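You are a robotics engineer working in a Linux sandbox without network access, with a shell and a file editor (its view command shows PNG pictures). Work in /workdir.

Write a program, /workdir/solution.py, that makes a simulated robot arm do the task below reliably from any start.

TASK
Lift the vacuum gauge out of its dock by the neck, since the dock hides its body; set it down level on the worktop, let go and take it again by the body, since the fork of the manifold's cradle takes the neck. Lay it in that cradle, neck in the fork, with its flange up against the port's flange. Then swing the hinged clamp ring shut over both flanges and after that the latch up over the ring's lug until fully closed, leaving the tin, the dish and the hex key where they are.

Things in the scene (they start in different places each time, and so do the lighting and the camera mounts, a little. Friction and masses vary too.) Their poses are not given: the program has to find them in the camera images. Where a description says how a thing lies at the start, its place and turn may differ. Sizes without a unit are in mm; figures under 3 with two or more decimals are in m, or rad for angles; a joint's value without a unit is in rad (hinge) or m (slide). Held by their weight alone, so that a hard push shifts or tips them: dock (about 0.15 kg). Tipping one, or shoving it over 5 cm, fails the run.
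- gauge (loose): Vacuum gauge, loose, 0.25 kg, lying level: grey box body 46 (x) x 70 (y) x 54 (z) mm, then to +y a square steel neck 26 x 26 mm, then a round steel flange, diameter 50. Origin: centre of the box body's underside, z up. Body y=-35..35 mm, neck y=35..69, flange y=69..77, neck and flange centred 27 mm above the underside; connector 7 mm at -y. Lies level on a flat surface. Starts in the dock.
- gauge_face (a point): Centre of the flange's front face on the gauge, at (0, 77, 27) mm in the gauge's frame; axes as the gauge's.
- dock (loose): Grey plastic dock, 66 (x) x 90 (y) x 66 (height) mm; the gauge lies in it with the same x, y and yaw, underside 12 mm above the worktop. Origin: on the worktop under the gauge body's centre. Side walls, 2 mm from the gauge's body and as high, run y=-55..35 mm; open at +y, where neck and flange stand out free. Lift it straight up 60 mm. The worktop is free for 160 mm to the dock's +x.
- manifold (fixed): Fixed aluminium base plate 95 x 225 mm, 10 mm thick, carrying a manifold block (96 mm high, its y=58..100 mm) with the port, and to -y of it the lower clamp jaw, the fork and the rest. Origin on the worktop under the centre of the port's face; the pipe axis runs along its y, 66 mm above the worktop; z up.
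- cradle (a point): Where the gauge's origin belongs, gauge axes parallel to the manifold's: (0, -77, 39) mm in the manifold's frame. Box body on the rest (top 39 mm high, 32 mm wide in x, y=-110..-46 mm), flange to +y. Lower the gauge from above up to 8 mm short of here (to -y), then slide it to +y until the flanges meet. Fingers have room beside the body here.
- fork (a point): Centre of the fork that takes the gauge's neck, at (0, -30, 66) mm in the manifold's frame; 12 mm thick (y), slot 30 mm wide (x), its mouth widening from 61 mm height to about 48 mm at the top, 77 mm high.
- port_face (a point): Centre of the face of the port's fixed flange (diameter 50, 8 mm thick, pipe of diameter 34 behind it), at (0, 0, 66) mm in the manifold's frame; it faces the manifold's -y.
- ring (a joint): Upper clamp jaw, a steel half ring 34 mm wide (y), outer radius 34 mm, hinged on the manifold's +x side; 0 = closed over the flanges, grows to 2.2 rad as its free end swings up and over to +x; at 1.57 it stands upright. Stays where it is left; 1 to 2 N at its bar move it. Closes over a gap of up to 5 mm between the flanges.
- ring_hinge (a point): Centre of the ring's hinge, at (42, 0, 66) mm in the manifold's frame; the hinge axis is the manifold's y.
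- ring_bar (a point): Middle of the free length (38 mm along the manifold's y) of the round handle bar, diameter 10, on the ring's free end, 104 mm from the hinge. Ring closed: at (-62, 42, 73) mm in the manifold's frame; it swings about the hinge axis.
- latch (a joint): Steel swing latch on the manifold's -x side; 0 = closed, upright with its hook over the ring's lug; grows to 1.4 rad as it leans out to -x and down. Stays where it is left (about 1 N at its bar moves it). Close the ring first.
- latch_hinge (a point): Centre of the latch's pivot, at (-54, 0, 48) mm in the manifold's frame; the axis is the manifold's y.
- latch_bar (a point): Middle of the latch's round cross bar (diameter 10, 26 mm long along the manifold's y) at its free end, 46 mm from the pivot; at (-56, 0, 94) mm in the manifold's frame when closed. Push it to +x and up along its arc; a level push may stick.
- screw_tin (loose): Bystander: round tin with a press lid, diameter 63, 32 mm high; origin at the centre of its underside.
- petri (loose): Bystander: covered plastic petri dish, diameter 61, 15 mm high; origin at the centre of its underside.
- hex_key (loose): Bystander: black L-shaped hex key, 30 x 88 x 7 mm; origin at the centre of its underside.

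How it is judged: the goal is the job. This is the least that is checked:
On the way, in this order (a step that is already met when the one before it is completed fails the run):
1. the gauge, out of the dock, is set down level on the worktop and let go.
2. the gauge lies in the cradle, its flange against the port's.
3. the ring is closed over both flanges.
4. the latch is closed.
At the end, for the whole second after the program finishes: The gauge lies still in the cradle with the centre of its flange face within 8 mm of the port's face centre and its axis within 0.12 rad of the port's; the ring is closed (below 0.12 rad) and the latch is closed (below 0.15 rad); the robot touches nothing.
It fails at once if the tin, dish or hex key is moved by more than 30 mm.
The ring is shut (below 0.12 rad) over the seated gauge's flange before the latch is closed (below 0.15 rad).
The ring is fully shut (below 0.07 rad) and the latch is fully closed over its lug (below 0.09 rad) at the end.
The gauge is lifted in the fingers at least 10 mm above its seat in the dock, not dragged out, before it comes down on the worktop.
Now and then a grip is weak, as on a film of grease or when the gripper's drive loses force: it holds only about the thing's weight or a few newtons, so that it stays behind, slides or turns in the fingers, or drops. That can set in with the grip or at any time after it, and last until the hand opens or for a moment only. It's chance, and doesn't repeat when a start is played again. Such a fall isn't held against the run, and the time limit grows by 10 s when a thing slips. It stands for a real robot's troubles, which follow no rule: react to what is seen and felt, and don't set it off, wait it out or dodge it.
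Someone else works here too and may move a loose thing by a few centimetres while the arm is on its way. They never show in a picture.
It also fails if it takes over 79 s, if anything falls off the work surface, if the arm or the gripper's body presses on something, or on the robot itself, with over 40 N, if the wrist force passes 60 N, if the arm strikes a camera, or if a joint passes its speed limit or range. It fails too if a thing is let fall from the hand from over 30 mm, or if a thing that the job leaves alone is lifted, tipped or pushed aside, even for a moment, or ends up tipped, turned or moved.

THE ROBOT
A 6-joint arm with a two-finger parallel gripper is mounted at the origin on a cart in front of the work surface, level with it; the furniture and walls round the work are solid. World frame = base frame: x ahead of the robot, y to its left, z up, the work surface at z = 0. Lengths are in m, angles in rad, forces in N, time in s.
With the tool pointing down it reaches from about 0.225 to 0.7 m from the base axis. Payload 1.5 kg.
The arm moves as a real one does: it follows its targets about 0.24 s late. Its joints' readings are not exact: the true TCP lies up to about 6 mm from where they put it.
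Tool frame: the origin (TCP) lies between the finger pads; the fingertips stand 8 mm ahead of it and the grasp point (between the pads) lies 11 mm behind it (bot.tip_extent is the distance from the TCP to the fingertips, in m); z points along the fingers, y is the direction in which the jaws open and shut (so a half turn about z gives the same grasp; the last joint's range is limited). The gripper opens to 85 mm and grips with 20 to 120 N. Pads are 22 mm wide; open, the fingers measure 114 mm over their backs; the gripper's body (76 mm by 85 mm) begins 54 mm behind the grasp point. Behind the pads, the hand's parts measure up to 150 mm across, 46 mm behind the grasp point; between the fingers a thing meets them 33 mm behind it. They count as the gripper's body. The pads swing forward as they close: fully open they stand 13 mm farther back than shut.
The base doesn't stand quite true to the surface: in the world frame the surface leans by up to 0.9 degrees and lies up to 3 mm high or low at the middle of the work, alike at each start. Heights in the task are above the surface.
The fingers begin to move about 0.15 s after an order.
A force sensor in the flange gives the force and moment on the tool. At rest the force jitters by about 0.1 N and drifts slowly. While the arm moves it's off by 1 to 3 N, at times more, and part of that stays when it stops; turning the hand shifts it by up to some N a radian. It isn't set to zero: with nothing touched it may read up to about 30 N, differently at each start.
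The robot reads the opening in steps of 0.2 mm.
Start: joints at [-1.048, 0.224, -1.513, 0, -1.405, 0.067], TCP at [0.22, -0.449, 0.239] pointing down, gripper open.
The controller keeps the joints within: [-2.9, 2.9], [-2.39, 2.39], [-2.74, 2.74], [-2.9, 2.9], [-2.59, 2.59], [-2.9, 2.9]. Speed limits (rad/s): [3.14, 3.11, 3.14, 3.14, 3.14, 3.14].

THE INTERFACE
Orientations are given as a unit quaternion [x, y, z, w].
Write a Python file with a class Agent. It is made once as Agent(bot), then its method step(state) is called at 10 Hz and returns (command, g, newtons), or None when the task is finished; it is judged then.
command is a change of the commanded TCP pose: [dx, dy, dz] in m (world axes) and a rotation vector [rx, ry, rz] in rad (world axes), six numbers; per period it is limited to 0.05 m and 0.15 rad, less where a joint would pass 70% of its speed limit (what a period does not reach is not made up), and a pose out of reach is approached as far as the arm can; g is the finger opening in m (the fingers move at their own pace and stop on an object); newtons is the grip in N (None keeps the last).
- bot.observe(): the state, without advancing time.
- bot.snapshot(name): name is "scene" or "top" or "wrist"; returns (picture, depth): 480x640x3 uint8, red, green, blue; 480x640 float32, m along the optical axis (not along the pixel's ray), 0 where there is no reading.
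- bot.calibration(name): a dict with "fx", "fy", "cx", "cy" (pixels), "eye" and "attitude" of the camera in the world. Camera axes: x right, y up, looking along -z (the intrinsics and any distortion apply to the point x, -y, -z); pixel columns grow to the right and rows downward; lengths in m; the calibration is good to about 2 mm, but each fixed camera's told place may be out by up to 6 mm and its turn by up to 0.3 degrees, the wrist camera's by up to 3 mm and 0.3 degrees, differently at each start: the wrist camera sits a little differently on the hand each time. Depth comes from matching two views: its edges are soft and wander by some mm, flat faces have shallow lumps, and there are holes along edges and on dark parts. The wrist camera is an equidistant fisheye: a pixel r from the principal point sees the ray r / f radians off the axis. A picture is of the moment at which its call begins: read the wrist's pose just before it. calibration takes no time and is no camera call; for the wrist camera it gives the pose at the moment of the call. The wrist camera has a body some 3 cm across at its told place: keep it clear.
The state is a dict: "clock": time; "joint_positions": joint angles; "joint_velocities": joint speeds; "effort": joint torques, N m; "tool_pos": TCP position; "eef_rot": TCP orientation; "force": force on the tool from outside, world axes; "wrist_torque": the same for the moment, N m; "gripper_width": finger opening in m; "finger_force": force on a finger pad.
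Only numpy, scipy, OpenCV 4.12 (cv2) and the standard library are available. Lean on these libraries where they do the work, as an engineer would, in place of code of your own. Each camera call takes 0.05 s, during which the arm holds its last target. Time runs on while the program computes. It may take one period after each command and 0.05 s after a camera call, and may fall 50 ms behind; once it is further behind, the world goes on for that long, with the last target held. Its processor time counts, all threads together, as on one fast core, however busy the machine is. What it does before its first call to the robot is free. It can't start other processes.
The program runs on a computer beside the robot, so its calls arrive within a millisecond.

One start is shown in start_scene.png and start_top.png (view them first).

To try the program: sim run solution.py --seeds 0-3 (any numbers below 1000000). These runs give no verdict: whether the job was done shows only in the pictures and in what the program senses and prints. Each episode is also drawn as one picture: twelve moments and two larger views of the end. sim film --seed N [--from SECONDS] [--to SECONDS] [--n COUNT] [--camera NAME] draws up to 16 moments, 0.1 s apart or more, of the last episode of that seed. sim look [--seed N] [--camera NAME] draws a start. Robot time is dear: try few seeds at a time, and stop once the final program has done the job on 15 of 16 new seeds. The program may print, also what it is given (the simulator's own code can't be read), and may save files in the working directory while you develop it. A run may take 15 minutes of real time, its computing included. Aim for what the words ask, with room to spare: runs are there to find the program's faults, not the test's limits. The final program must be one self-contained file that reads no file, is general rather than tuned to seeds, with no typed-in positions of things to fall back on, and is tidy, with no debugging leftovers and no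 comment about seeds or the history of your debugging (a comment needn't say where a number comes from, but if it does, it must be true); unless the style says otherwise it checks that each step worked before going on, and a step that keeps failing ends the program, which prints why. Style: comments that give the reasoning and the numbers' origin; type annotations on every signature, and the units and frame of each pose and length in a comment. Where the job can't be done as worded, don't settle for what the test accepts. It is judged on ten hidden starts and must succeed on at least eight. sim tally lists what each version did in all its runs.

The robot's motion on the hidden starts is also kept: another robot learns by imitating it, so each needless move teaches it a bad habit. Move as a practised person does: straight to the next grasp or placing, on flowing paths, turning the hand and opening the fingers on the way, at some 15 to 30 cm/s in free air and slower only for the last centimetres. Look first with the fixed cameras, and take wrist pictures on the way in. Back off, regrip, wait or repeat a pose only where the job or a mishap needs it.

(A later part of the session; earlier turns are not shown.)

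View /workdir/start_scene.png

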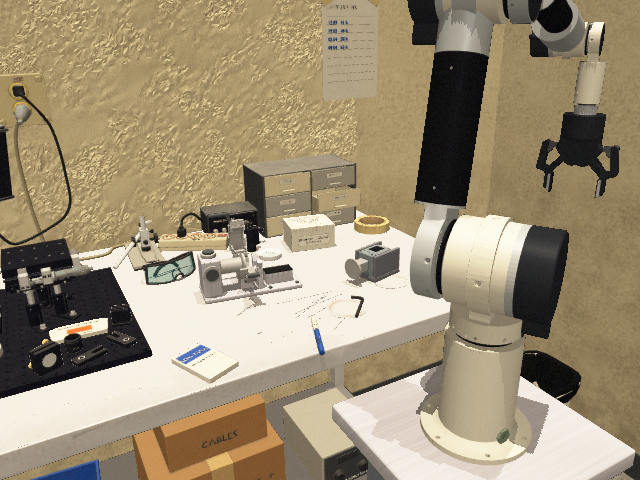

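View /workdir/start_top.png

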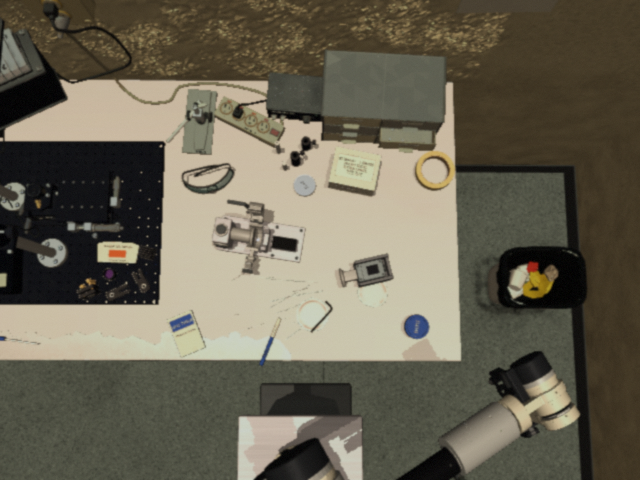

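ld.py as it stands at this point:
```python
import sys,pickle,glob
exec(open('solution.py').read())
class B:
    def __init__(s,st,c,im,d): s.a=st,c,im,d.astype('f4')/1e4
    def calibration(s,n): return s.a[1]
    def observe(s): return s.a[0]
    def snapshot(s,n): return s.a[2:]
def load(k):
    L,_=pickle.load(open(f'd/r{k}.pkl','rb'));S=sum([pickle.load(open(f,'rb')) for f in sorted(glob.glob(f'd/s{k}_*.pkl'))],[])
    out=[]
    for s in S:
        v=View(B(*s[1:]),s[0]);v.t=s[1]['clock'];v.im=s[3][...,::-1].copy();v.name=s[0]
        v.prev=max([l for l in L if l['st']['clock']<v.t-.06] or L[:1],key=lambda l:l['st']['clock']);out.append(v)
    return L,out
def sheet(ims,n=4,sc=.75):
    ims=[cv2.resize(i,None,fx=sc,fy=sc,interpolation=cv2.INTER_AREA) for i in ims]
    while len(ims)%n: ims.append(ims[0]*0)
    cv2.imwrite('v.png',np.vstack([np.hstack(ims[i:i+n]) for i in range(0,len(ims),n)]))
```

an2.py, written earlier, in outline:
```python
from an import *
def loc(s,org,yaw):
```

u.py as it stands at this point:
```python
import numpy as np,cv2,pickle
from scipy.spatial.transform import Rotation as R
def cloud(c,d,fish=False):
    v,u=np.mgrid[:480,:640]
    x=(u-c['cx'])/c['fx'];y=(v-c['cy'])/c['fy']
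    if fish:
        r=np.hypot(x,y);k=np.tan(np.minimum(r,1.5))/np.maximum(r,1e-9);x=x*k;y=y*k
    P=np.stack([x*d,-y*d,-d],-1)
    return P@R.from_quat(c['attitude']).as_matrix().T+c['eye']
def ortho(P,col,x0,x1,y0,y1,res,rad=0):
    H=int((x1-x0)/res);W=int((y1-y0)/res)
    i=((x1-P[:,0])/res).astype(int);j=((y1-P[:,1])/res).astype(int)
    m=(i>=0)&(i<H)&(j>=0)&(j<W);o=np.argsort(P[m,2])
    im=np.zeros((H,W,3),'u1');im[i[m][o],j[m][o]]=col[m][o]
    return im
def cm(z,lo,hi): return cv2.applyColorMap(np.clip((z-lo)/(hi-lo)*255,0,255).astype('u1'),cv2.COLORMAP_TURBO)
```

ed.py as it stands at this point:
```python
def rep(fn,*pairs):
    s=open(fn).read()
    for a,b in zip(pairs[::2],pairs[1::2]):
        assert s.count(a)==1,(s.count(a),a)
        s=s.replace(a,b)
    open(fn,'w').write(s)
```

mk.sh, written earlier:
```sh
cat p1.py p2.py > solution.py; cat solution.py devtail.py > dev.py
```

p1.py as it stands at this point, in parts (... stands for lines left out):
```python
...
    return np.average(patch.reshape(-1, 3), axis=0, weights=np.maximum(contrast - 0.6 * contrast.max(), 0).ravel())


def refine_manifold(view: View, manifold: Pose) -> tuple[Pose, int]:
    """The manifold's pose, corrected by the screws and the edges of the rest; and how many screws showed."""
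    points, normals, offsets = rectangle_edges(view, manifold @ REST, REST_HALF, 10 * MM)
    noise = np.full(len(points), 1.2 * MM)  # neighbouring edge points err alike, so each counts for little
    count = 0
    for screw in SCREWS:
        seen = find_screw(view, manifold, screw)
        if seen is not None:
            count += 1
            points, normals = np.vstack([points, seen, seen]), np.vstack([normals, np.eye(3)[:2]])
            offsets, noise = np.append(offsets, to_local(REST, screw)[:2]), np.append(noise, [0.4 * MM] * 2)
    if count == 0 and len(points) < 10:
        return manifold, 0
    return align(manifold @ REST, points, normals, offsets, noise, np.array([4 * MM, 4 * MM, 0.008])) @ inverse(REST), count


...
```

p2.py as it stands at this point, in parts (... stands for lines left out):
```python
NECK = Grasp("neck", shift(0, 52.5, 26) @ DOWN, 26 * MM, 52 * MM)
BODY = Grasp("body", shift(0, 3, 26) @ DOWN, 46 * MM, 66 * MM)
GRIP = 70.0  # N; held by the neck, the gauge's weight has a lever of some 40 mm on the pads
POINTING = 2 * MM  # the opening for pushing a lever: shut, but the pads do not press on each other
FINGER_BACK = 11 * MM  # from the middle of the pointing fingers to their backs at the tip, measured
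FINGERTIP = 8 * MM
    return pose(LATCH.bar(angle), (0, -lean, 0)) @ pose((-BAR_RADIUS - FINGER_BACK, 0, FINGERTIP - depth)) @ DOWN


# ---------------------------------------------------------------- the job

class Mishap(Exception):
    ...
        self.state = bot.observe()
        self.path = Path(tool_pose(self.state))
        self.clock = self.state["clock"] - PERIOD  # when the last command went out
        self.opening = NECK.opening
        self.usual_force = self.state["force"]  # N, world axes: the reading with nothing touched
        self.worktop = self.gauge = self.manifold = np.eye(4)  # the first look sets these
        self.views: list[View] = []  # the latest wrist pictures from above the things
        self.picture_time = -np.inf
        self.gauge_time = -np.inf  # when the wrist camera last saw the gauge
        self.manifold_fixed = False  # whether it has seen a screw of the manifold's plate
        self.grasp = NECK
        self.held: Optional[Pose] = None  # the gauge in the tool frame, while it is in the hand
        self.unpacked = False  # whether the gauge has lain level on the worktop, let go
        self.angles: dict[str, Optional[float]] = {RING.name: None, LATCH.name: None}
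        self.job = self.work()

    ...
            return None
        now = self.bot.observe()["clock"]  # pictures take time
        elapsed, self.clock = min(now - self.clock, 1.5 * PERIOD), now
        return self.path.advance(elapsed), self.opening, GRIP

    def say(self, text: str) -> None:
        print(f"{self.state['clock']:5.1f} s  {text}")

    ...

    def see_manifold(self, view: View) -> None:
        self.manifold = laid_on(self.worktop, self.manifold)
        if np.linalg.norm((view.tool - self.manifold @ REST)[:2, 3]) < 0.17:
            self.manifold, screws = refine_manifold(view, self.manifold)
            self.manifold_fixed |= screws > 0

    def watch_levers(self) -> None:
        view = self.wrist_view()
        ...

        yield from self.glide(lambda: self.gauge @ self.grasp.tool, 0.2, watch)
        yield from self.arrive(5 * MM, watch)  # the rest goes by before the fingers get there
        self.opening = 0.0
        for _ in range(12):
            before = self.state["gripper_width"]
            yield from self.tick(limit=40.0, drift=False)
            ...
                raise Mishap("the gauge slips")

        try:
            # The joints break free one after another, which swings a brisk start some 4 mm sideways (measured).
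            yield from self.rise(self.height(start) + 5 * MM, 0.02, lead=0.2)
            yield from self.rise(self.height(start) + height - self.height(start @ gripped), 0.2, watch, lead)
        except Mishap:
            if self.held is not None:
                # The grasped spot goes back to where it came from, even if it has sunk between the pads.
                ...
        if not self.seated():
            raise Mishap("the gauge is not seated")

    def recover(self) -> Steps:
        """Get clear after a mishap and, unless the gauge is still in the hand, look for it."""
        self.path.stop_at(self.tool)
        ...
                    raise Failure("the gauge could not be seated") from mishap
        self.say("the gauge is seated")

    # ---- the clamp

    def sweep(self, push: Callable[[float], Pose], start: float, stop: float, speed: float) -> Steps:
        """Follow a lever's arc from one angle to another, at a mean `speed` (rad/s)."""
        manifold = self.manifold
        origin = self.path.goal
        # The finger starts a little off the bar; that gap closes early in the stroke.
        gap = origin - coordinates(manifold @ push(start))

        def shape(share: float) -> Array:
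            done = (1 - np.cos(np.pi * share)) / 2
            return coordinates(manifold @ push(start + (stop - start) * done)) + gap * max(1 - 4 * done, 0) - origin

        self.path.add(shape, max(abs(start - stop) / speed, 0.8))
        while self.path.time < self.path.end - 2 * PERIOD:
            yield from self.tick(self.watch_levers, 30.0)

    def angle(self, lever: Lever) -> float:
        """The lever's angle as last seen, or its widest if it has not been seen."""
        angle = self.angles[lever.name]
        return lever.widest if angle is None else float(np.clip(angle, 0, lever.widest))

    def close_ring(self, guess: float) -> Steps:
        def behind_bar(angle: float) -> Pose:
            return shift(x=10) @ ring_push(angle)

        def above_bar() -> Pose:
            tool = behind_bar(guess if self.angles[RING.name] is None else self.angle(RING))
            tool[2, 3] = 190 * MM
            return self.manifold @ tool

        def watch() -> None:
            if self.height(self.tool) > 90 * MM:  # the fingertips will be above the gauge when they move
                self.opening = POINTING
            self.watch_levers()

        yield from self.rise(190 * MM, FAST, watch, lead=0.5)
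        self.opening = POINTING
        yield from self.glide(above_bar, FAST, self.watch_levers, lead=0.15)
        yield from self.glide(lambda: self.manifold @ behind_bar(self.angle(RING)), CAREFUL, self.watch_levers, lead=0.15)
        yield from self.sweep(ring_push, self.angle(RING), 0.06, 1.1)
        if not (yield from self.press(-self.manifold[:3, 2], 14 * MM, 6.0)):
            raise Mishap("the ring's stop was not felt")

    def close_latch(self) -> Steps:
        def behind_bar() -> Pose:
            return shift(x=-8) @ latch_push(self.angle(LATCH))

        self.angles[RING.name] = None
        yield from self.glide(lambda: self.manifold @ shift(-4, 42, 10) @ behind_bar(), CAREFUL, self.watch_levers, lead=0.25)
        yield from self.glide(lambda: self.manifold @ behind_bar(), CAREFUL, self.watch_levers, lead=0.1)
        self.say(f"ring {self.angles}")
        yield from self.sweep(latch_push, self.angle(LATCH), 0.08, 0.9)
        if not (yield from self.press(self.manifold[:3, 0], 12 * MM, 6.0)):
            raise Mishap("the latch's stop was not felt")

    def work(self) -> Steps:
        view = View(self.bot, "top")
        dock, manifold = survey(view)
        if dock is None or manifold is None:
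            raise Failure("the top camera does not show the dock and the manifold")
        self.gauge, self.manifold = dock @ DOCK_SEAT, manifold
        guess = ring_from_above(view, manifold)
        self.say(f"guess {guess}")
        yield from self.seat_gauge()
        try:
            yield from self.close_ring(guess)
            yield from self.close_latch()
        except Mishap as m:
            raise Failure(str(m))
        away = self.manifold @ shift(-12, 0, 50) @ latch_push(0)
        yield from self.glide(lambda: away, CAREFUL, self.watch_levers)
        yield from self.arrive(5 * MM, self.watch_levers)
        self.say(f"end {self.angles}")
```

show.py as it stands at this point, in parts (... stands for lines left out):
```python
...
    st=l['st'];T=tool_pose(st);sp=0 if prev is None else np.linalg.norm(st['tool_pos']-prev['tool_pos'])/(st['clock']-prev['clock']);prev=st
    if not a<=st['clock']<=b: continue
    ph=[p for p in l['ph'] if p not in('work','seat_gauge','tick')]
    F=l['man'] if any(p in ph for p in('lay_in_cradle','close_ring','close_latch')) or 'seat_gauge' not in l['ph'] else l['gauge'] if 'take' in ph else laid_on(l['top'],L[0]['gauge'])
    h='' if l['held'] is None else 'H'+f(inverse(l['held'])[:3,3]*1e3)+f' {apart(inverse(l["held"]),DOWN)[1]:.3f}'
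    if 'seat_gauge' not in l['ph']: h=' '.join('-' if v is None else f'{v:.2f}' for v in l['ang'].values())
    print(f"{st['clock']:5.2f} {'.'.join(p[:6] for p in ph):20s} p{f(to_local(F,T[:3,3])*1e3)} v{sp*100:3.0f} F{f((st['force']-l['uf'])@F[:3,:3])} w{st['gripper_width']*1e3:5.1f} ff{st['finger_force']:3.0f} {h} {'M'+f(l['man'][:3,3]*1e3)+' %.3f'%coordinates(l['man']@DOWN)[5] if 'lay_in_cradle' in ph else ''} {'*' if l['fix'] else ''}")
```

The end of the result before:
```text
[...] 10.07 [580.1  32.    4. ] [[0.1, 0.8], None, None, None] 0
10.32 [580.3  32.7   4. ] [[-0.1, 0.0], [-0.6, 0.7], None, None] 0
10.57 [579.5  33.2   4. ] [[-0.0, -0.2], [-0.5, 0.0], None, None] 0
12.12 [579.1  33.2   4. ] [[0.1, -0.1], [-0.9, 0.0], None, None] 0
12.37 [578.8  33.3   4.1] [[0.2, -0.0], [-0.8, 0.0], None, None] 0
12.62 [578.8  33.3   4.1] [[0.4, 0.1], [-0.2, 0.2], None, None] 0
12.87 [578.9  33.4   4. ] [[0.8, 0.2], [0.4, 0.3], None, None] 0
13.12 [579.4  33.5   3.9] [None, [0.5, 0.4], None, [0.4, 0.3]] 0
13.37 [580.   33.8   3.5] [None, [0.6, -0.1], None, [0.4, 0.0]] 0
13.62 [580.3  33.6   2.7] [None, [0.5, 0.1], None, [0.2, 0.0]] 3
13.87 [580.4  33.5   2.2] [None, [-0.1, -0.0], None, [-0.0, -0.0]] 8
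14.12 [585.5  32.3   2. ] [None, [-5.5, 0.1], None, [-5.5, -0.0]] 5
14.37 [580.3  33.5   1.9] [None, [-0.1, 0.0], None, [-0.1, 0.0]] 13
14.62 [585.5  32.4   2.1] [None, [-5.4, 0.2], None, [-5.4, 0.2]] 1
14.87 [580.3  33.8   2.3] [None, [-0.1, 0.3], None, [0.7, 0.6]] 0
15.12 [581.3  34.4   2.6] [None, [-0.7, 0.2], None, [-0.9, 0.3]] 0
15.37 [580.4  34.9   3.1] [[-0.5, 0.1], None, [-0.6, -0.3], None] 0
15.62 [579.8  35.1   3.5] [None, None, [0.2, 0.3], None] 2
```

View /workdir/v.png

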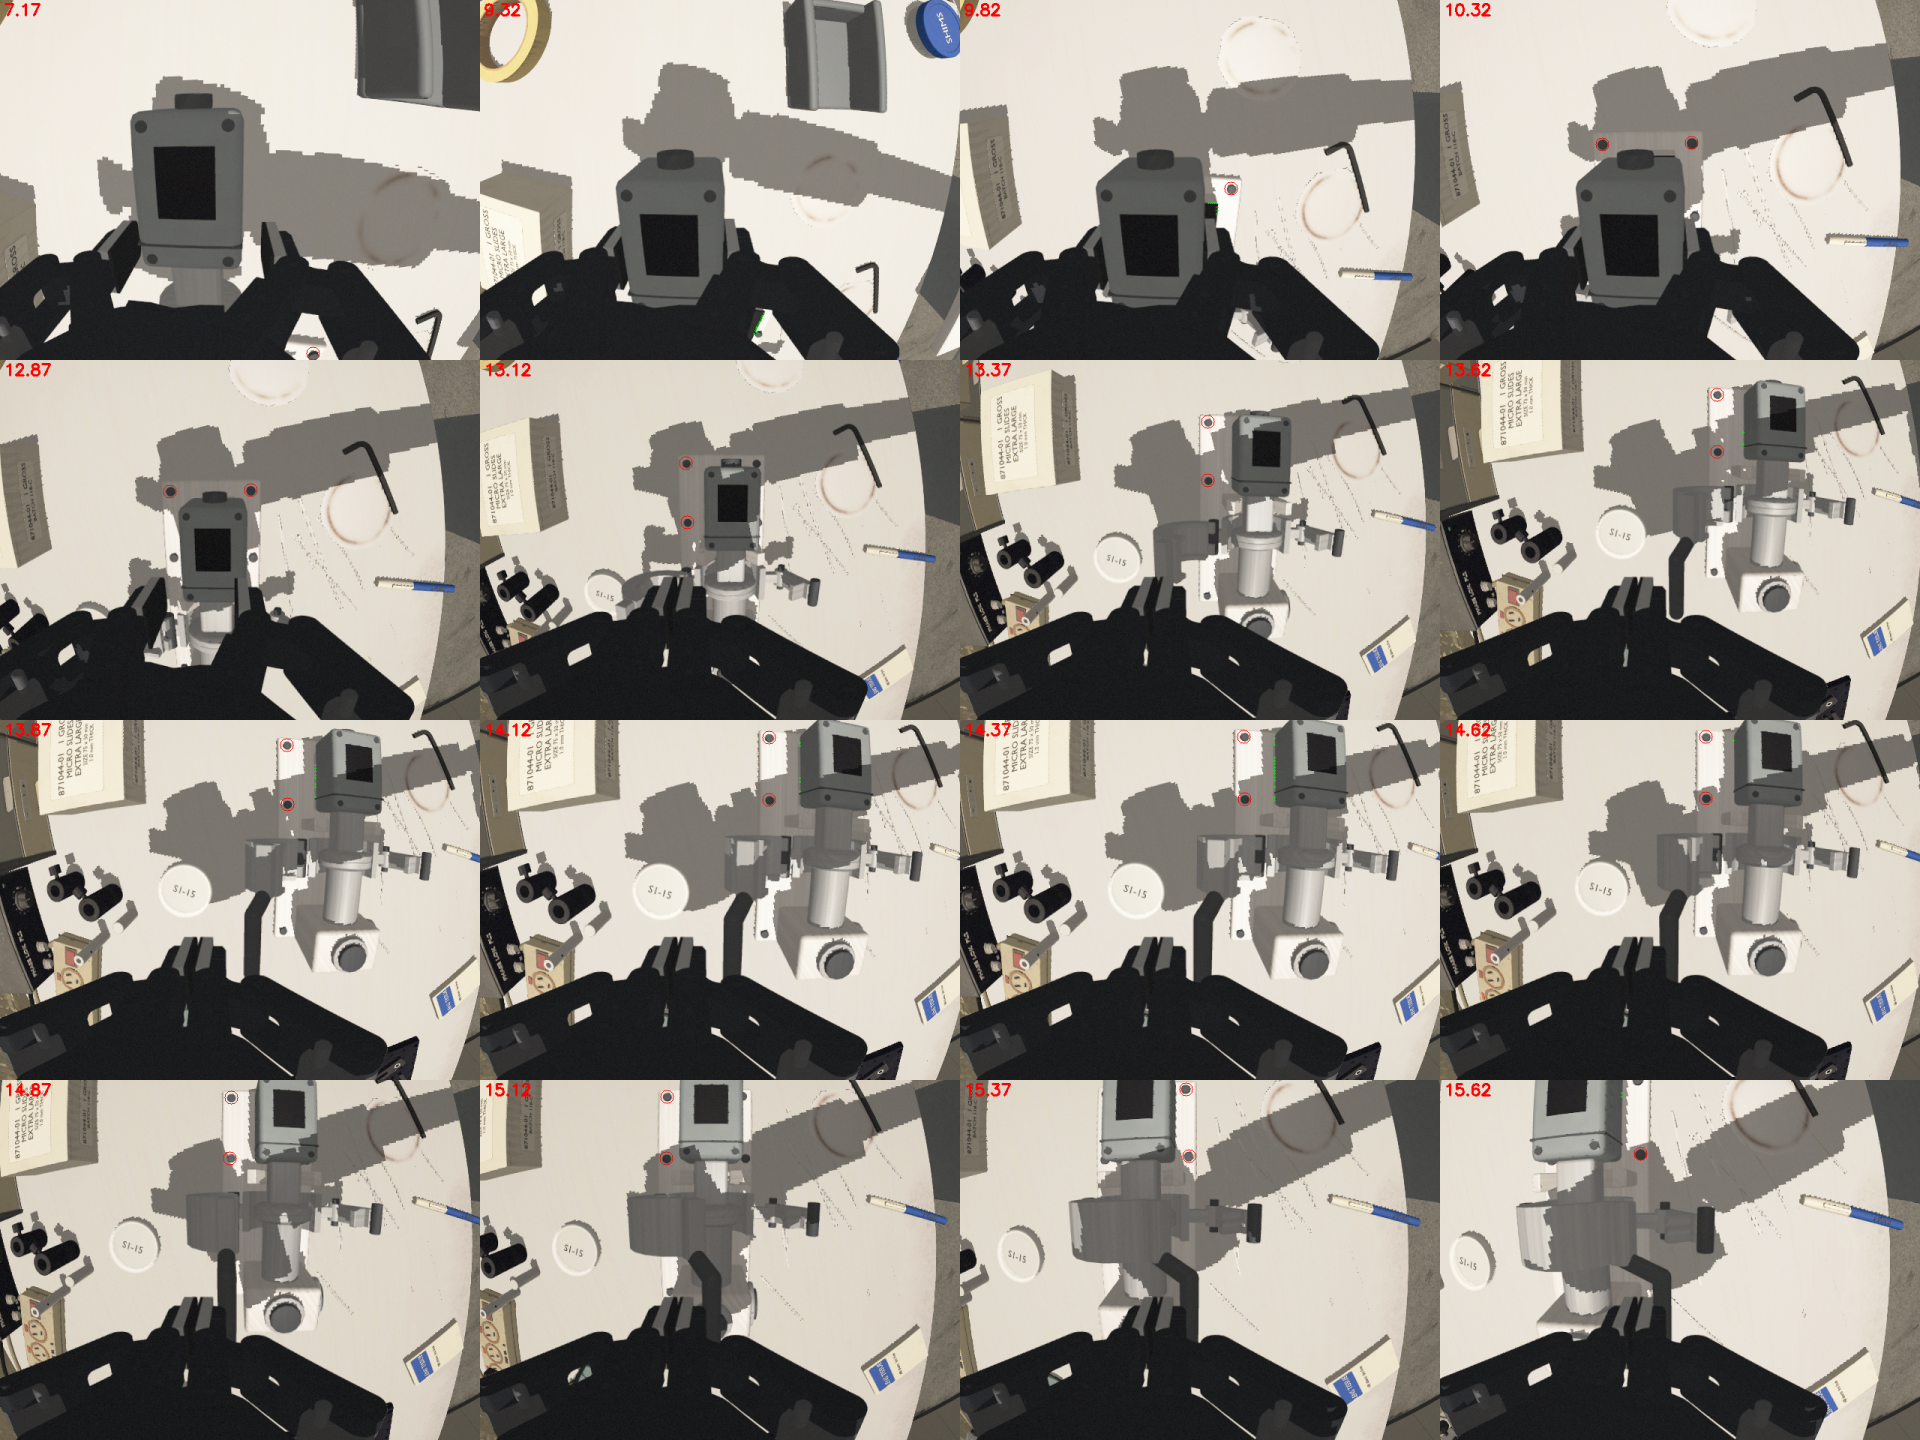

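```bash
cd /workdir; cat > t4.py <<'E'
from ld import *
from an2 import draw
from u import cm
L,V=load(1)
W=[v for v in V if 13.3<v.t<13.9]
Q=np.vstack([to_local(v.tool,v.cloud(1)) for v in W])*1e3;Q=Q[(Q[:,2]<25)&(abs(Q[:,0])<25)]
Q[:,2]*=-1
a=draw(Q,cm(Q[:,:1],-25,25)[:,0],1,2,0,(-50,50),(-25,55),9)
v=W[0];b=cv2.resize(np.clip(v.im[270:390,190:340]*2.5,0,255).astype('u1'),None,fx=6,fy=6)
cv2.imwrite('v.png',np.hstack([a,b]))
for l in L:
    if 14<l['st']['clock']<17: print(round(l['st']['clock'],2),np.round(to_local(L[-1]['man'],l['sent'][:3,3])*1e3,1),np.round(to_local(L[-1]['man'],l['st']['tool_pos'])*1e3,1))
E
python3 t4.py; sim film --seed 0 --from 14.3 --to 17 --n 12 --camera scene
```

View /workdir/v.png

```text
14.02 [116.7  41.  159. ] [122.3  39.4 166.9]
14.12 [107.3  40.9 162.2] [119.6  39.9 159.4]
14.27 [ 96.4  40.8 165. ] [117.3  40.4 157.2]
14.37 [ 74.   40.7 168.2] [114.4  40.6 159.1]
14.52 [ 56.6  40.6 169.2] [104.5  40.7 163.1]
14.62 [ 31.7  40.4 168.1] [ 95.7  41.  166.8]
14.77 [ 14.9  40.3 163.8] [ 74.9  41.2 172.8]
14.87 [ -8.   40.1 152.5] [ 59.8  41.5 174.3]
15.02 [-21.8  40.  141.1] [ 33.1  41.5 171.9]
15.12 [-37.5  39.9 122.8] [ 16.9  41.3 163.4]
15.27 [-44.9  39.9 111.3] [ -7.   40.7 150.2]
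15.37 [-51.5  39.9  98. ] [-19.   40.9 140.5]
15.52 [-53.6  39.8  92.7] [-35.4  40.4 123.2]
15.62 [-54.4  39.8  88.3] [-41.4  40.5 113.3]
15.77 [-54.4  39.8  86.9] [-46.2  40.3 101.4]
15.87 [-54.4  39.8  85.5] [-47.5  40.2  96.9]
15.97 [-54.4  39.8  84.1] [-48.2  40.2  94.2]
16.07 [-54.4  39.8  82.7] [-48.5  40.2  92.6]
16.17 [-54.4  39.8  81.3] [-48.7  40.3  91.6]
16.27 [-54.4  39.8  79.9] [-48.8  40.3  90.8]
16.37 [-54.4  39.8  78.5] [-49.   40.3  89.7]
16.47 [-54.4  39.8  77.1] [-49.2  40.3  88.2]
16.57 [-54.4  39.8  76.4] [-49.4  40.3  86.7]
16.67 [-54.4  39.8  76.4] [-49.5  40.3  85.3]
16.77 [-54.4  39.8  76.4] [-49.6  40.3  84. ]
16.87 [-54.4  39.8  76.4] [-49.7  40.3  83.3]
16.97 [-54.4  39.8  76.4] [-49.7  40.3  82.9]
picture: /workdir/pics/part_0_0.png
```

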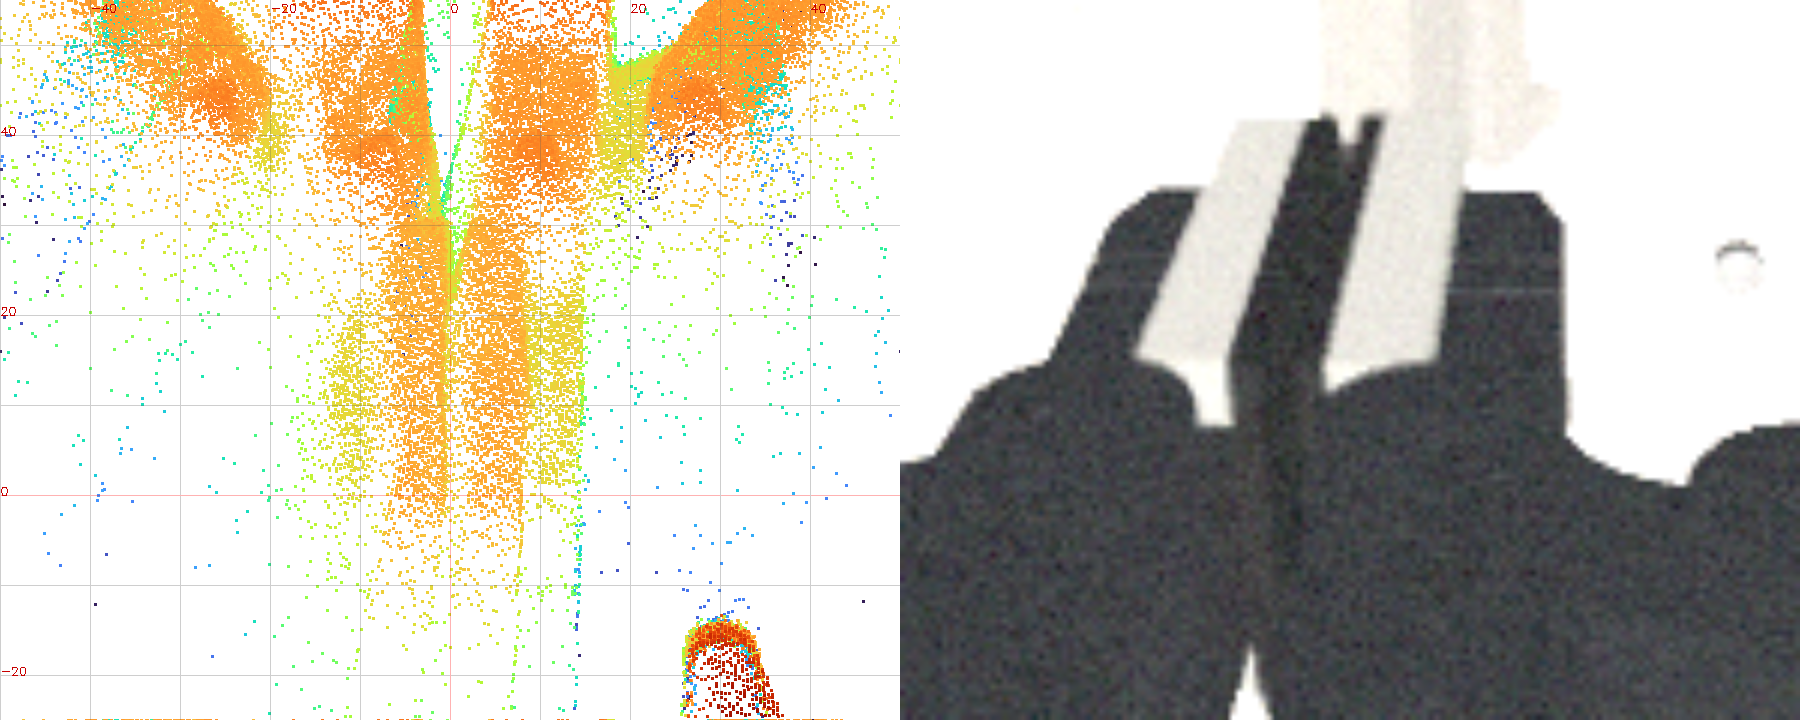

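```bash
cd /workdir; python3 - <<'E'
from ed import rep
rep('p1.py','''def refine_manifold(view: View, manifold: Pose) -> tuple[Pose, int]:
    """The manifold's pose, corrected by the screws and the edges of the rest; and how many screws showed."""
    points, normals, offsets = rectangle_edges(view, manifold @ REST, REST_HALF, 10 * MM)
''','''def refine_manifold(view: View, manifold: Pose, rest_bare: bool) -> tuple[Pose, bool]:
    """The manifold's pose corrected by its screws and the edges of its bare rest, and whether enough of them showed."""
    points, normals, offsets = np.zeros((0, 3)), np.zeros((0, 3)), np.zeros(0)
    if rest_bare:
        points, normals, offsets = rectangle_edges(view, manifold @ REST, REST_HALF, 10 * MM)
''','''    count = 0
''','','''            count += 1
''','','''    if count == 0 and len(points) < 10:
        return manifold, 0
''','''    if (np.abs(normals[:, :2]).T @ noise ** -2.0).min() < (0.7 * MM) ** -2:  # x and y must both be pinned down
        return manifold, False
''',"@ inverse(REST), count","@ inverse(REST), True")
s=open('p2.py').read()
a=s.index("POINTING = ");b=s.index("# ---------------------------------------------------------------- the job")
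s=s[:a]+'''LIGHT_GRIP = 20.0  # N, the least: the ring's bar has to turn between the pads
ASTRIDE_BAR = 28 * MM  # the opening around the ring's 10 mm bar
POINTING = 2 * MM  # the opening for pushing the latch: shut, but the pads do not press on each other
FINGER_BACK = 14.5 * MM  # a finger's thickness, (114 - 85) / 2


def ring_hold(angle: float) -> Pose:
    """Tool pose (manifold frame) that holds the ring's bar, 12 mm up the pads, at this angle."""
    return pose(RING.bar(angle)) @ shift(z=-4) @ DOWN


def latch_push(angle: float) -> Pose:
    """Tool pose (manifold frame) that has the latch at this angle.

    A finger's back pushes the bar; it is flat from 8 mm above the tip (measured). It slides up
    the bar a little, so friction helps to lift. For a latch that leans far out the hand leans
    too, to keep the push within 0.8 rad of the arc."""
    lean = 0.7 * max(angle - 0.45, 0)
    depth = np.interp(angle, (0, 0.8), (4 * MM, 7 * MM))  # of the TCP below the bar's centre
    return pose(LATCH.bar(angle), (0, -lean, 0)) @ pose((-BAR_RADIUS - FINGER_BACK - POINTING / 2, 0, -depth)) @ DOWN


'''+s[b:]
a=s.index("    def recover(self)")
s=s[:a]+'''    # ---- the clamp

    def angle(self, lever: Lever) -> float:
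        return float(np.clip(self.angles[lever.name], 0, lever.widest))

    def is_shut(self, lever: Lever) -> bool:
        return self.angles[lever.name] < lever.shut

    def sweep(self, hand: Callable[[float], Pose], start: float, stop: float, speed: float) -> Steps:
        """Take a lever from one angle to another at a mean `speed` (rad/s); `hand` gives the tool pose (manifold frame)."""
        manifold, origin = self.manifold, self.path.goal
        gap = origin - coordinates(manifold @ hand(start))  # from the hand to the bar; it closes early in the stroke

        def shape(share: float) -> Array:
            done = (1 - np.cos(np.pi * share)) / 2
            return coordinates(manifold @ hand(start + (stop - start) * done)) + gap * max(1 - 3 * done, 0) - origin

        self.path.add(shape, max(abs(start - stop) / speed, 0.8))
        while self.path.time < self.path.end - PERIOD:
            yield from self.tick(self.watch_levers, 30.0, drift=False)

    def behind_latch(self) -> Pose:
        return self.manifold @ shift(x=-8) @ latch_push(self.angle(LATCH))

    def close_ring(self) -> Steps:
        """Take the ring by its bar, swing it down to its stop, and move on to beside the latch."""
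        def above_bar() -> Pose:
            tool = ring_hold(self.angle(RING))
            tool[2, 3] = 192 * MM  # fingertips 9 mm above the top of the bar's arc
            return self.manifold @ tool

        def watch_rise() -> None:
            self.watch_gauge()
            if self.height(self.tool) > 85 * MM:  # the fingertips will be above the gauge when they move
                self.opening = ASTRIDE_BAR

        yield from self.rise(192 * MM, FAST, watch_rise, lead=0.5)
        self.opening, self.grip = ASTRIDE_BAR, LIGHT_GRIP
        yield from self.glide(above_bar, FAST, self.watch_levers, lead=0.2)
        if not self.seated():
            raise Mishap("the gauge is no longer seated")
        yield from self.glide(lambda: self.manifold @ ring_hold(self.angle(RING)), CAREFUL, self.watch_levers)
        yield from self.arrive(12 * MM, self.watch_levers)
        self.opening = 0.0
        yield from self.tick()
        yield from self.sweep(ring_hold, self.angle(RING), 0.03, 1.05)
        if self.state["gripper_width"] < BAR_RADIUS:
            raise Mishap("the fingers lost the ring's bar")
        felt = yield from self.press(-self.manifold[:3, 2], 14 * MM, 7.0)
        # The bar may have crept between the pads, so the next pictures have the last word.
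        self.angles[RING.name] = 0.0 if felt else 2 * RING.shut
        self.opening = ASTRIDE_BAR
        for _ in range(2):
            yield from self.tick(limit=45.0, drift=False)

        def watch_exit() -> None:
            self.watch_levers()
            if self.height(self.tool) > 82 * MM:  # the fingertips will be above the bar when they move
                self.opening = POINTING

        yield from self.rise(100 * MM, CAREFUL, watch_exit, lead=0.2)
        yield from self.glide(lambda: self.manifold @ shift(-4, 36, 10) @ inverse(self.manifold) @ self.behind_latch(),
                              CAREFUL, watch_exit, lead=0.25)
        if not self.is_shut(RING):
            raise Mishap("the ring is not shut")
        self.say("the ring is shut")

    def close_latch(self) -> Steps:
        """Push the latch up to its stop and draw the hand away."""
        self.opening = POINTING
        yield from self.glide(self.behind_latch, CAREFUL, self.watch_levers, lead=0.1)
        if not self.is_shut(RING):
            raise Mishap("the ring is not shut")
        yield from self.sweep(latch_push, self.angle(LATCH), 0.03, 0.9)
        felt = yield from self.press(self.manifold[:3, 0], 12 * MM, 6.0)
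        self.angles[LATCH.name] = 0.0 if felt else 2 * LATCH.shut
        away = self.manifold @ shift(-22, 0, 50) @ latch_push(0)
        yield from self.glide(lambda: away, CAREFUL, self.watch_levers)
        yield from self.arrive(5 * MM, self.watch_levers)
        if not self.is_shut(LATCH):
            raise Mishap("the latch is not shut")
        self.say("the latch is shut")

    # ---- the whole job

    def recover(self) -> Steps:
        """Stop after a mishap and, unless the gauge is in the hand or seated, look for it."""
        self.path.stop_at(self.tool)
        for _ in range(3):  # the force dies away as the command comes back to the arm
            yield from self.tick(limit=np.inf)
        self.usual_force = self.state["force"]
        if self.held is not None:
            return
        if self.unpacked and self.seated() and self.grip == LIGHT_GRIP:
            self.opening = ASTRIDE_BAR
            return
        self.opening = max(self.opening, self.grasp.opening)
        self.watch_gauge()
        if self.gauge_time < self.state["clock"]:
            yield from self.rise(0.2, FAST, self.watch_gauge)
            yield from self.arrive(10 * MM, self.watch_gauge)
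        if self.gauge_time < self.state["clock"] - 0.6:
            raise Failure("the gauge is not to be seen")
        self.check_unpacked()

    def next_step(self) -> Optional[Steps]:
        """What the state of things calls for, or None when the job is done."""
        if self.held is not None:
            return self.lay_in_cradle() if self.grasp is BODY and self.unpacked else self.set_down()
        if not (self.unpacked and self.seated()):
            return self.take()
        if not self.is_shut(RING):
            return self.close_ring()
        return None if self.is_shut(LATCH) else self.close_latch()

    def work(self) -> Steps:
        view = View(self.bot, "top")
        dock, manifold = survey(view)
        if dock is None or manifold is None:
            raise Failure("the top camera does not show the dock and the manifold")
        self.gauge, self.manifold = dock @ DOCK_SEAT, manifold
        self.angles[RING.name] = ring_from_above(view, manifold)
        mishaps, step = 0, self.next_step()
        while step is not None:
            try:
                yield from step
                step = self.next_step()
            except Mishap as mishap:
                self.say(str(mishap))
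                mishaps, step = mishaps + 1, self.recover()
                if mishaps > 6:
                    raise Failure(f"too many mishaps, the last being that {mishap}") from mishap
'''
open('p2.py','w').write(s)
rep('p2.py',"self.angles: dict[str, Optional[float]] = {RING.name: None, LATCH.name: None}","self.angles = {lever.name: lever.widest for lever in (RING, LATCH)}  # rad, as last seen",
"self.opening = NECK.opening\n","self.opening, self.grip = NECK.opening, GRIP\n","self.opening, GRIP\n\n    def say","self.opening, self.grip\n\n    def say",
'''        self.opening = 0.0
        for _ in range(12)''','''        self.opening, self.grip = 0.0, GRIP
        for _ in range(12)''',
'''        if np.linalg.norm((view.tool - self.manifold @ REST)[:2, 3]) < 0.17:
            self.manifold, screws = refine_manifold(view, self.manifold)
            self.manifold_fixed |= screws > 0
''','''        distance = np.linalg.norm((view.tool - self.manifold @ REST)[:2, 3])
        if distance < 0.17 and self.height(view.tool) > 50 * MM:
            self.manifold, fixed = refine_manifold(view, self.manifold, rest_bare=self.held is not None)
            self.manifold_fixed |= fixed and distance < 0.1
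''',"has seen a screw of the manifold's plate","has seen the manifold from nearby",
'''        try:
            # The joints break free one after another, which swings a brisk start some 4 mm sideways (measured).
            yield from self.rise(self.height(start) + 5 * MM, 0.02, lead=0.2)
''','''        # The shoulder breaks free last, which swings the hand some 4 mm towards the base as a lift
        # begins (measured). The dock leaves only 2 mm, so lean against that for a moment.
        outward = np.append(start[:2, 3] / np.linalg.norm(start[:2, 3]), np.zeros(4))
        self.path.add(lambda share: 3 * MM * outward * np.sin(np.pi * share), 0.6)
        try:
''',"0.2, watch, lead)","0.24, watch, lead)")
rep('show.py',"'seat_gauge' not in l['ph'] else","False else","if 'seat_gauge' not in l['ph']: h","if any(p.startswith('close') for p in ph): h"," if 'lay_in_cradle' in ph else ''"," if F is l['man'] else ''")
rep('devtail.py',"            k=len(_gl","            s._b.snapshot('top');s._b.snapshot('wrist');s._b.snapshot('scene');print(s.angles)\n            k=len(_gl")
E
sh mk.sh; sim run dev.py --seeds 0; python3 show.py 2 3.3 4.8;  python3 show.py 2 11 30
```

```text
seed 0: ran (20.95 s, 0.05 s of it while the program computed)
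  peaks (forces smoothed over 0.04 s; joint_speed as a share of its limit): {'wrist_N': 26.28, 'joint_speed': 0.31}
  printed:
      3.5 s  holding the gauge by the neck
      6.3 s  the gauge lies on the worktop
      7.5 s  holding the gauge by the body
     17.2 s  the ring is shut
     19.4 s  the latch is shut
    {'ring': -5.551115123125783e-17, 'latch': 0.08999999999999989}
    log 2
seed 0 drawn, picture: /workdir/pics/film_16_0.png
1 run
 3.30 take                 p   0.6   52.2   27.0 v  0 F   0.2   -0.1   -0.1 w 31.2 ff  0   
 3.40 take                 p   0.7   52.2   27.1 v  0 F   0.5    3.4   12.9 w 24.5 ff 71   
 3.50 set_do.lift.rise.glide p   2.4   54.0   39.6 v  0 F   0.3    2.7   12.1 w 24.5 ff 71 H   0.5   52.1   27.0 0.002  
 3.65 set_do.lift.rise.glide p   2.4   54.0   39.6 v  0 F   0.2    1.7   11.2 w 24.5 ff 71 H   0.5   52.1   27.0 0.002  
 3.75 set_do.lift.rise.glide p   2.4   54.1   39.6 v  0 F   0.2    0.8    9.8 w 24.5 ff 71 H   0.5   52.1   27.0 0.002  
 3.90 set_do.lift.rise.glide p  -0.3   55.3   42.6 v  3 F  -0.1   -1.1   -6.7 w 24.5 ff 69 H   0.5   52.1   27.0 0.002  
 4.00 set_do.glide         p   0.7   54.8   57.0 v 14 F  -0.6    0.0   -4.3 w 24.5 ff 69 H   0.3   52.4   27.7 0.012  
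 4.15 set_do.glide         p   2.9   53.5   85.5 v 19 F   0.3   -0.6   -2.0 w 24.5 ff 69 H   0.3   52.4   27.7 0.012  
 4.25 set_do.glide         p   3.1   54.5   99.8 v 14 F  -0.1   -0.6   -0.8 w 24.5 ff 69 H   0.4   52.3   27.5 0.005  
 4.40 set_do.glide         p  10.7   59.3  115.2 v 12 F  -0.6   -0.1   -1.1 w 24.5 ff 69 H   0.4   52.3   27.5 0.005  
 4.50 set_do.glide         p  22.6   67.1  122.9 v 16 F  -0.1   -0.2   -0.1 w 24.5 ff 69 H   0.6   52.2   27.2 0.006  
 4.65 set_do.glide         p  49.2   85.1  126.1 v 22 F   0.6    0.1   -0.3 w 24.5 ff 69 H   0.6   52.2   27.2 0.006  
 4.75 set_do.glide         p  67.7   98.8  127.0 v 23 F  -0.3   -0.4    0.4 w 24.5 ff 69 H   0.7   52.2   27.3 0.008  
11.00 lay_in.press         p   1.1  -76.0   66.3 v  1 F   1.0   -2.4    9.4 w 45.1 ff 76 H   0.7    3.5   26.8 0.005 M 579.0   33.2    4.1 -0.234 *
11.10 lay_in.press         p   0.9  -74.6   66.3 v  1 F   0.7   -3.0    9.1 w 45.1 ff 76 H   0.7    3.5   26.8 0.005 M 579.0   33.2    4.1 -0.234 *
11.20 lay_in.let_go        p   0.8  -74.1   66.3 v  1 F   0.6   -8.1    6.5 w 45.1 ff 76  M 579.0   33.2    4.1 -0.234 *
11.30 lay_in.let_go        p   0.8  -74.1   66.3 v  0 F  -1.1  -10.3   11.8 w 45.1 ff 76  M 579.0   33.2    4.1 -0.234 *
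11.40 close_.rise.glide    p   0.9  -73.8   66.2 v  0 F   0.0    0.0    0.0 w 51.0 ff  0 2.00 1.40 M 578.8   33.3    4.0 -0.233 *
11.55 close_.rise.glide    p   0.7  -73.4   66.1 v  0 F  -0.3    0.3   -0.6 w 65.9 ff  0 2.00 1.40 M 578.8   33.3    4.0 -0.233 *
11.65 close_.rise.glide    p  -0.1  -73.2   66.2 v  1 F  -0.2    0.0   -0.3 w 65.9 ff  0 2.00 1.40 M 578.7   33.3    4.0 -0.232 *
11.80 close_.glide         p  -0.9  -73.1   73.2 v  5 F  -0.0    0.1   -0.7 w 65.9 ff  0 2.00 1.40 M 578.7   33.3    4.0 -0.232 *
11.90 close_.glide         p  -0.5  -73.7   88.3 v 15 F   0.3   -0.3   -0.5 w 65.9 ff  0 2.00 1.40 M 578.9   33.4    4.0 -0.232 *
12.05 close_.glide         p   2.1  -73.4  120.4 v 21 F  -0.4    0.2   -0.2 w 53.0 ff  0 2.00 1.40 M 578.9   33.4    4.0 -0.232 *
12.15 close_.glide         p   4.7  -72.3  141.8 v 22 F   0.3   -0.4    0.1 w 37.8 ff  0 2.00 1.40 M 579.5   33.6    3.9 -0.232 *
12.30 close_.glide         p  17.8  -59.1  175.0 v 25 F  -0.6    0.0    0.6 w 28.0 ff  0 2.00 1.40 M 579.5   33.6    3.9 -0.232 *
12.40 close_.glide         p  29.4  -44.5  188.0 v 23 F  -0.8    0.0   -0.1 w 28.0 ff  0 2.00 0.51 M 580.0   33.9    3.5 -0.231 *
12.55 close_.glide         p  52.9  -15.1  195.2 v 26 F   0.4    0.6    0.7 w 28.0 ff  0 2.00 0.51 M 580.0   33.9    3.5 -0.231 *
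12.65 close_.glide         p  66.0    2.9  197.4 v 22 F   0.4    0.1    0.1 w 28.0 ff  0 2.00 0.53 M 580.4   33.9    2.8 -0.231 *
12.80 close_.glide         p  82.8   24.9  196.1 v 18 F   0.1    0.2    0.0 w 28.0 ff  0 2.00 0.53 M 580.4   33.9    2.8 -0.231 *
12.90 close_.glide         p  88.1   32.2  190.6 v 11 F   0.2   -0.1    0.0 w 28.0 ff  0 1.98 0.52 M 580.3   33.9    2.4 -0.229 *
13.05 close_.arrive        p  90.2   37.5  175.2 v 11 F   0.1   -0.3   -0.4 w 28.0 ff  0 1.98 0.52 M 580.3   33.9    2.4 -0.229 *
13.15 close_.arrive        p  92.5   40.1  168.6 v  8 F   0.4   -0.1    0.0 w 28.0 ff  0 1.98 0.52 M 580.3   33.9    2.3 -0.229 *
13.30 close_               p  91.0   41.0  160.0 v  6 F  -0.2   -0.2   -0.4 w 28.0 ff  0 1.98 0.52 M 580.3   33.9    2.3 -0.229 *
13.40 close_.sweep         p  90.6   41.4  157.9 v  2 F  -0.4    0.1    0.2 w 28.0 ff  0 1.98 0.52 M 580.3   33.9    2.3 -0.229 *
13.50 close_.sweep         p  90.4   41.7  156.8 v  1 F  -0.4    0.3    0.3 w 22.1 ff  0 1.98 0.53 M 580.2   33.9    2.3 -0.229 *
13.65 close_.sweep         p  90.5   41.9  155.6 v  1 F   4.6   -0.2   10.4 w  9.0 ff 27 1.98 0.53 M 580.2   33.9    2.3 -0.229 *
13.75 close_.sweep         p  89.9   42.1  155.8 v  1 F   8.8   -0.2   14.3 w  9.0 ff 27 1.98 0.52 M 580.2   33.9    2.4 -0.230 *
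13.90 close_.sweep         p  83.2   42.2  159.1 v  5 F   9.4   -0.4   13.6 w  9.0 ff 27 1.98 0.52 M 580.2   33.9    2.4 -0.230 *
14.00 close_.sweep         p  75.7   42.3  161.4 v  8 F  10.0    0.3   17.1 w  9.0 ff 27 1.98 0.52 M 580.3   34.0    2.5 -0.230 *
14.15 close_.sweep         p  58.6   42.4  165.0 v 12 F   5.8    1.3   16.1 w  9.0 ff 28 1.98 0.52 M 580.3   34.0    2.5 -0.230 *
14.25 close_.sweep         p  45.6   42.3  165.2 v 13 F   4.8   -0.4   21.4 w  9.0 ff 29 1.98 0.52 M 580.3   34.5    2.8 -0.232 *
14.40 close_.sweep         p  21.5   42.4  162.3 v 16 F   0.5    0.1   17.6 w  9.0 ff 29 1.98 0.52 M 580.3   34.5    2.8 -0.232 *
14.50 close_.sweep         p   5.9   42.5  156.6 v 16 F  -4.7    1.8   22.5 w  9.0 ff 30 1.98 0.51 M 580.3   34.5    3.2 -0.232 *
14.65 close_.sweep         p -17.5   42.4  143.4 v 18 F  -6.0    2.3   13.5 w  9.0 ff 30 1.98 0.51 M 580.3   34.5    3.2 -0.232 *
14.75 close_.sweep         p -30.3   41.4  132.3 v 16 F  -7.4    1.7   12.2 w  9.0 ff 31 1.98 0.52 M 580.7   35.4    3.6 -0.236 *
14.90 close_.sweep         p -45.2   41.2  113.8 v 16 F  -3.6    2.2    5.4 w  9.0 ff 31 1.98 0.52 M 580.7   35.4    3.6 -0.236 *
15.00 close_.sweep         p -50.6   40.9  102.6 v 13 F  -3.0    2.3    4.6 w  9.0 ff 31 1.98 0.52 M 580.0   35.8    3.8 -0.236 *
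15.15 close_.sweep         p -56.2   40.8   89.0 v 10 F   0.4    2.5    2.9 w  9.0 ff 31 1.98 0.52 M 580.0   35.8    3.8 -0.236 *
15.25 close_.press         p -57.3   41.1   83.8 v  5 F   1.8    2.1    3.5 w  9.0 ff 31 1.98 0.51 M 579.5   35.6    3.9 -0.236 *
15.40 close_.press         p -59.0   41.0   76.8 v  5 F   1.9    3.6    3.3 w  9.0 ff 32 1.98 0.51 M 579.5   35.6    3.9 -0.236 *
15.50 close_.press         p -59.7   40.9   73.3 v  4 F   2.1    4.2    3.5 w  9.0 ff 32 1.98 0.51 M 579.5   35.6    3.9 -0.236 *
15.60 close_.press         p -60.2   40.9   70.7 v  3 F   2.3    4.7    3.5 w  9.0 ff 32 1.98 0.51 M 579.5   35.6    3.9 -0.236 *
15.70 close_.press         p -60.5   40.8   68.8 v  2 F   1.5    5.6    3.7 w  9.0 ff 32 1.98 0.51 M 579.5   35.6    3.9 -0.236 *
15.80 close_.press         p -60.7   40.8   67.2 v  2 F   0.7    5.8    3.3 w  9.0 ff 32 1.98 0.51 M 579.5   35.6    3.9 -0.236 *
15.90 close_.press         p -60.9   40.8   65.7 v  2 F   0.2    5.8    3.4 w  9.0 ff 32 1.98 0.51 M 579.5   35.6    3.9 -0.236 *
16.00 close_.press         p -61.0   40.8   64.2 v  1 F  -0.3    6.0    3.8 w  9.0 ff 32 1.98 0.51 M 579.5   35.6    3.9 -0.236 *
16.10 close_.press         p -61.2   40.8   62.7 v  1 F  -0.4    6.1    3.8 w  9.0 ff 32 1.98 0.51 M 579.5   35.6    3.9 -0.236 *
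16.20 close_.press         p -61.3   40.8   61.3 v  1 F  -0.9    5.7    3.3 w  9.0 ff 32 1.98 0.51 M 579.5   35.6    3.9 -0.236 *
16.30 close_               p -61.3   40.8   60.3 v  1 F  -2.9    5.4   12.2 w  9.0 ff 33 0.00 0.51 M 579.5   35.6    3.9 -0.236 *
16.40 close_               p -61.3   40.9   60.1 v  0 F  -4.9    4.7   16.5 w  9.0 ff 34 0.00 0.51 M 579.5   35.6    3.9 -0.236 *
16.50 close_.rise.glide    p -61.5   40.3   59.6 v  1 F   0.6    0.6    0.9 w 14.9 ff  0 0.00 0.51 M 579.5   35.6    3.9 -0.236 *
16.60 close_.rise.glide    p -61.0   40.5   59.1 v  1 F   0.0    0.2    0.3 w 27.7 ff  0 0.00 0.50 M 578.5   35.2    3.9 -0.236 *
16.75 close_.rise.glide    p -61.1   40.5   59.1 v  0 F  -0.0    0.3   -0.1 w 28.0 ff  0 0.00 0.50 M 578.5   35.2    3.9 -0.236 *
16.85 close_.glide         p -63.8   39.2   61.7 v  4 F  -0.1   -0.2   -0.4 w 28.0 ff  0 0.00 0.50 M 578.6   35.1    3.9 -0.236 *
17.00 close_.glide         p -61.9   40.0   78.8 v 12 F   0.2   -0.2    0.3 w 28.0 ff  0 0.00 0.50 M 578.6   35.1    3.9 -0.236 *
17.10 close_.glide         p -62.2   39.8   88.7 v 10 F   0.0    0.1   -0.1 w 28.0 ff  0 0.00 0.51 M 579.5   35.3    3.9 -0.236 *
17.25 close_.glide         p -65.4   39.7   98.2 v  7 F   0.3   -0.1    0.4 w 28.0 ff  0 0.00 0.51 M 579.5   35.3    3.9 -0.236 *
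17.35 close_.glide         p -76.6   37.9   97.0 v 12 F   0.0   -0.1   -0.4 w 22.1 ff  0 0.00 0.50 M 579.0   35.3    4.1 -0.236 *
17.50 close_.glide         p -93.3   35.2   94.6 v 11 F  -0.4    0.3    0.0 w  2.2 ff  0 0.00 0.50 M 579.0   35.3    4.1 -0.236 *
17.60 close_.glide         p-100.2   30.4   92.1 v  9 F  -0.2    0.3   -0.4 w  2.1 ff  0 -0.00 0.51 M 579.0   35.9    4.3 -0.233 *
17.75 close_.sweep         p-105.5   17.7   87.1 v 10 F  -0.1   -0.2    0.2 w  2.1 ff  0 -0.00 0.51 M 579.0   35.9    4.3 -0.233 *
17.85 close_.sweep         p-105.7   10.0   84.2 v  8 F   0.4    0.3   -0.3 w  2.1 ff  0 -0.00 0.51 M 578.7   35.8    4.6 -0.232 *
18.00 close_.sweep         p-104.6    2.6   82.8 v  5 F   0.1    0.3    0.5 w  2.1 ff  0 -0.00 0.51 M 578.7   35.8    4.6 -0.232 *
18.10 close_.sweep         p-102.8    0.3   83.5 v  3 F  -0.5   -0.7    0.2 w  2.1 ff  0 -0.00 0.51 M 578.9   35.4    4.7 -0.234 *
18.25 close_.sweep         p -95.0    0.3   85.8 v  5 F  -7.1   -0.5    9.8 w  1.9 ff  5 -0.00 0.51 M 578.9   35.4    4.7 -0.234 *
18.35 close_.sweep         p -92.4    0.5   87.5 v  3 F -12.1   -0.1   19.4 w  1.9 ff  9 -0.00 0.51 M 579.0   35.2    4.4 -0.233 *
18.50 close_.press         p -84.9    0.6   91.2 v  6 F -10.1   -2.5   24.5 w  1.9 ff  9 -0.00 0.51 M 579.0   35.2    4.4 -0.233 *
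18.60 close_.glide         p -80.9    0.6   92.5 v  4 F  -8.4   -2.2   24.5 w  1.9 ff  8 -0.00 0.00 M 579.0   35.2    4.4 -0.233 *
18.70 close_.glide         p -78.6    0.4   92.1 v  2 F  -0.4    0.1    1.9 w  1.9 ff  1 -0.00 0.00 M 579.0   35.3    4.2 -0.233 *
18.85 close_.glide         p -78.7    0.1   91.2 v  1 F   0.1   -0.1   -0.2 w  1.9 ff  0 -0.00 0.00 M 579.0   35.3    4.2 -0.233 *
18.95 close_.glide         p -80.0   -0.2   93.2 v  3 F   0.4    0.0   -1.1 w  1.9 ff  0 -0.00 0.00 M 578.8   35.4    4.3 -0.231 *
19.10 close_.glide         p -84.0   -1.5  106.0 v  9 F   0.2   -0.2    0.1 w  2.1 ff  0 -0.00 0.00 M 578.8   35.4    4.3 -0.231 *
19.20 close_.glide         p -88.6   -1.6  116.3 v 11 F  -0.2   -0.2    0.3 w  2.1 ff  0 -0.00 0.08 M 579.2   35.7    4.4 -0.231 *
19.35 close_.arrive        p -93.7   -0.7  131.4 v 11 F   0.0   -0.2   -0.4 w  2.1 ff  0 -0.00 0.08 M 579.2   35.7    4.4 -0.231 *
19.45                      p   9.8  362.8  136.3 v  5 F  -0.0    0.3    0.3 w  2.1 ff  0   *
```

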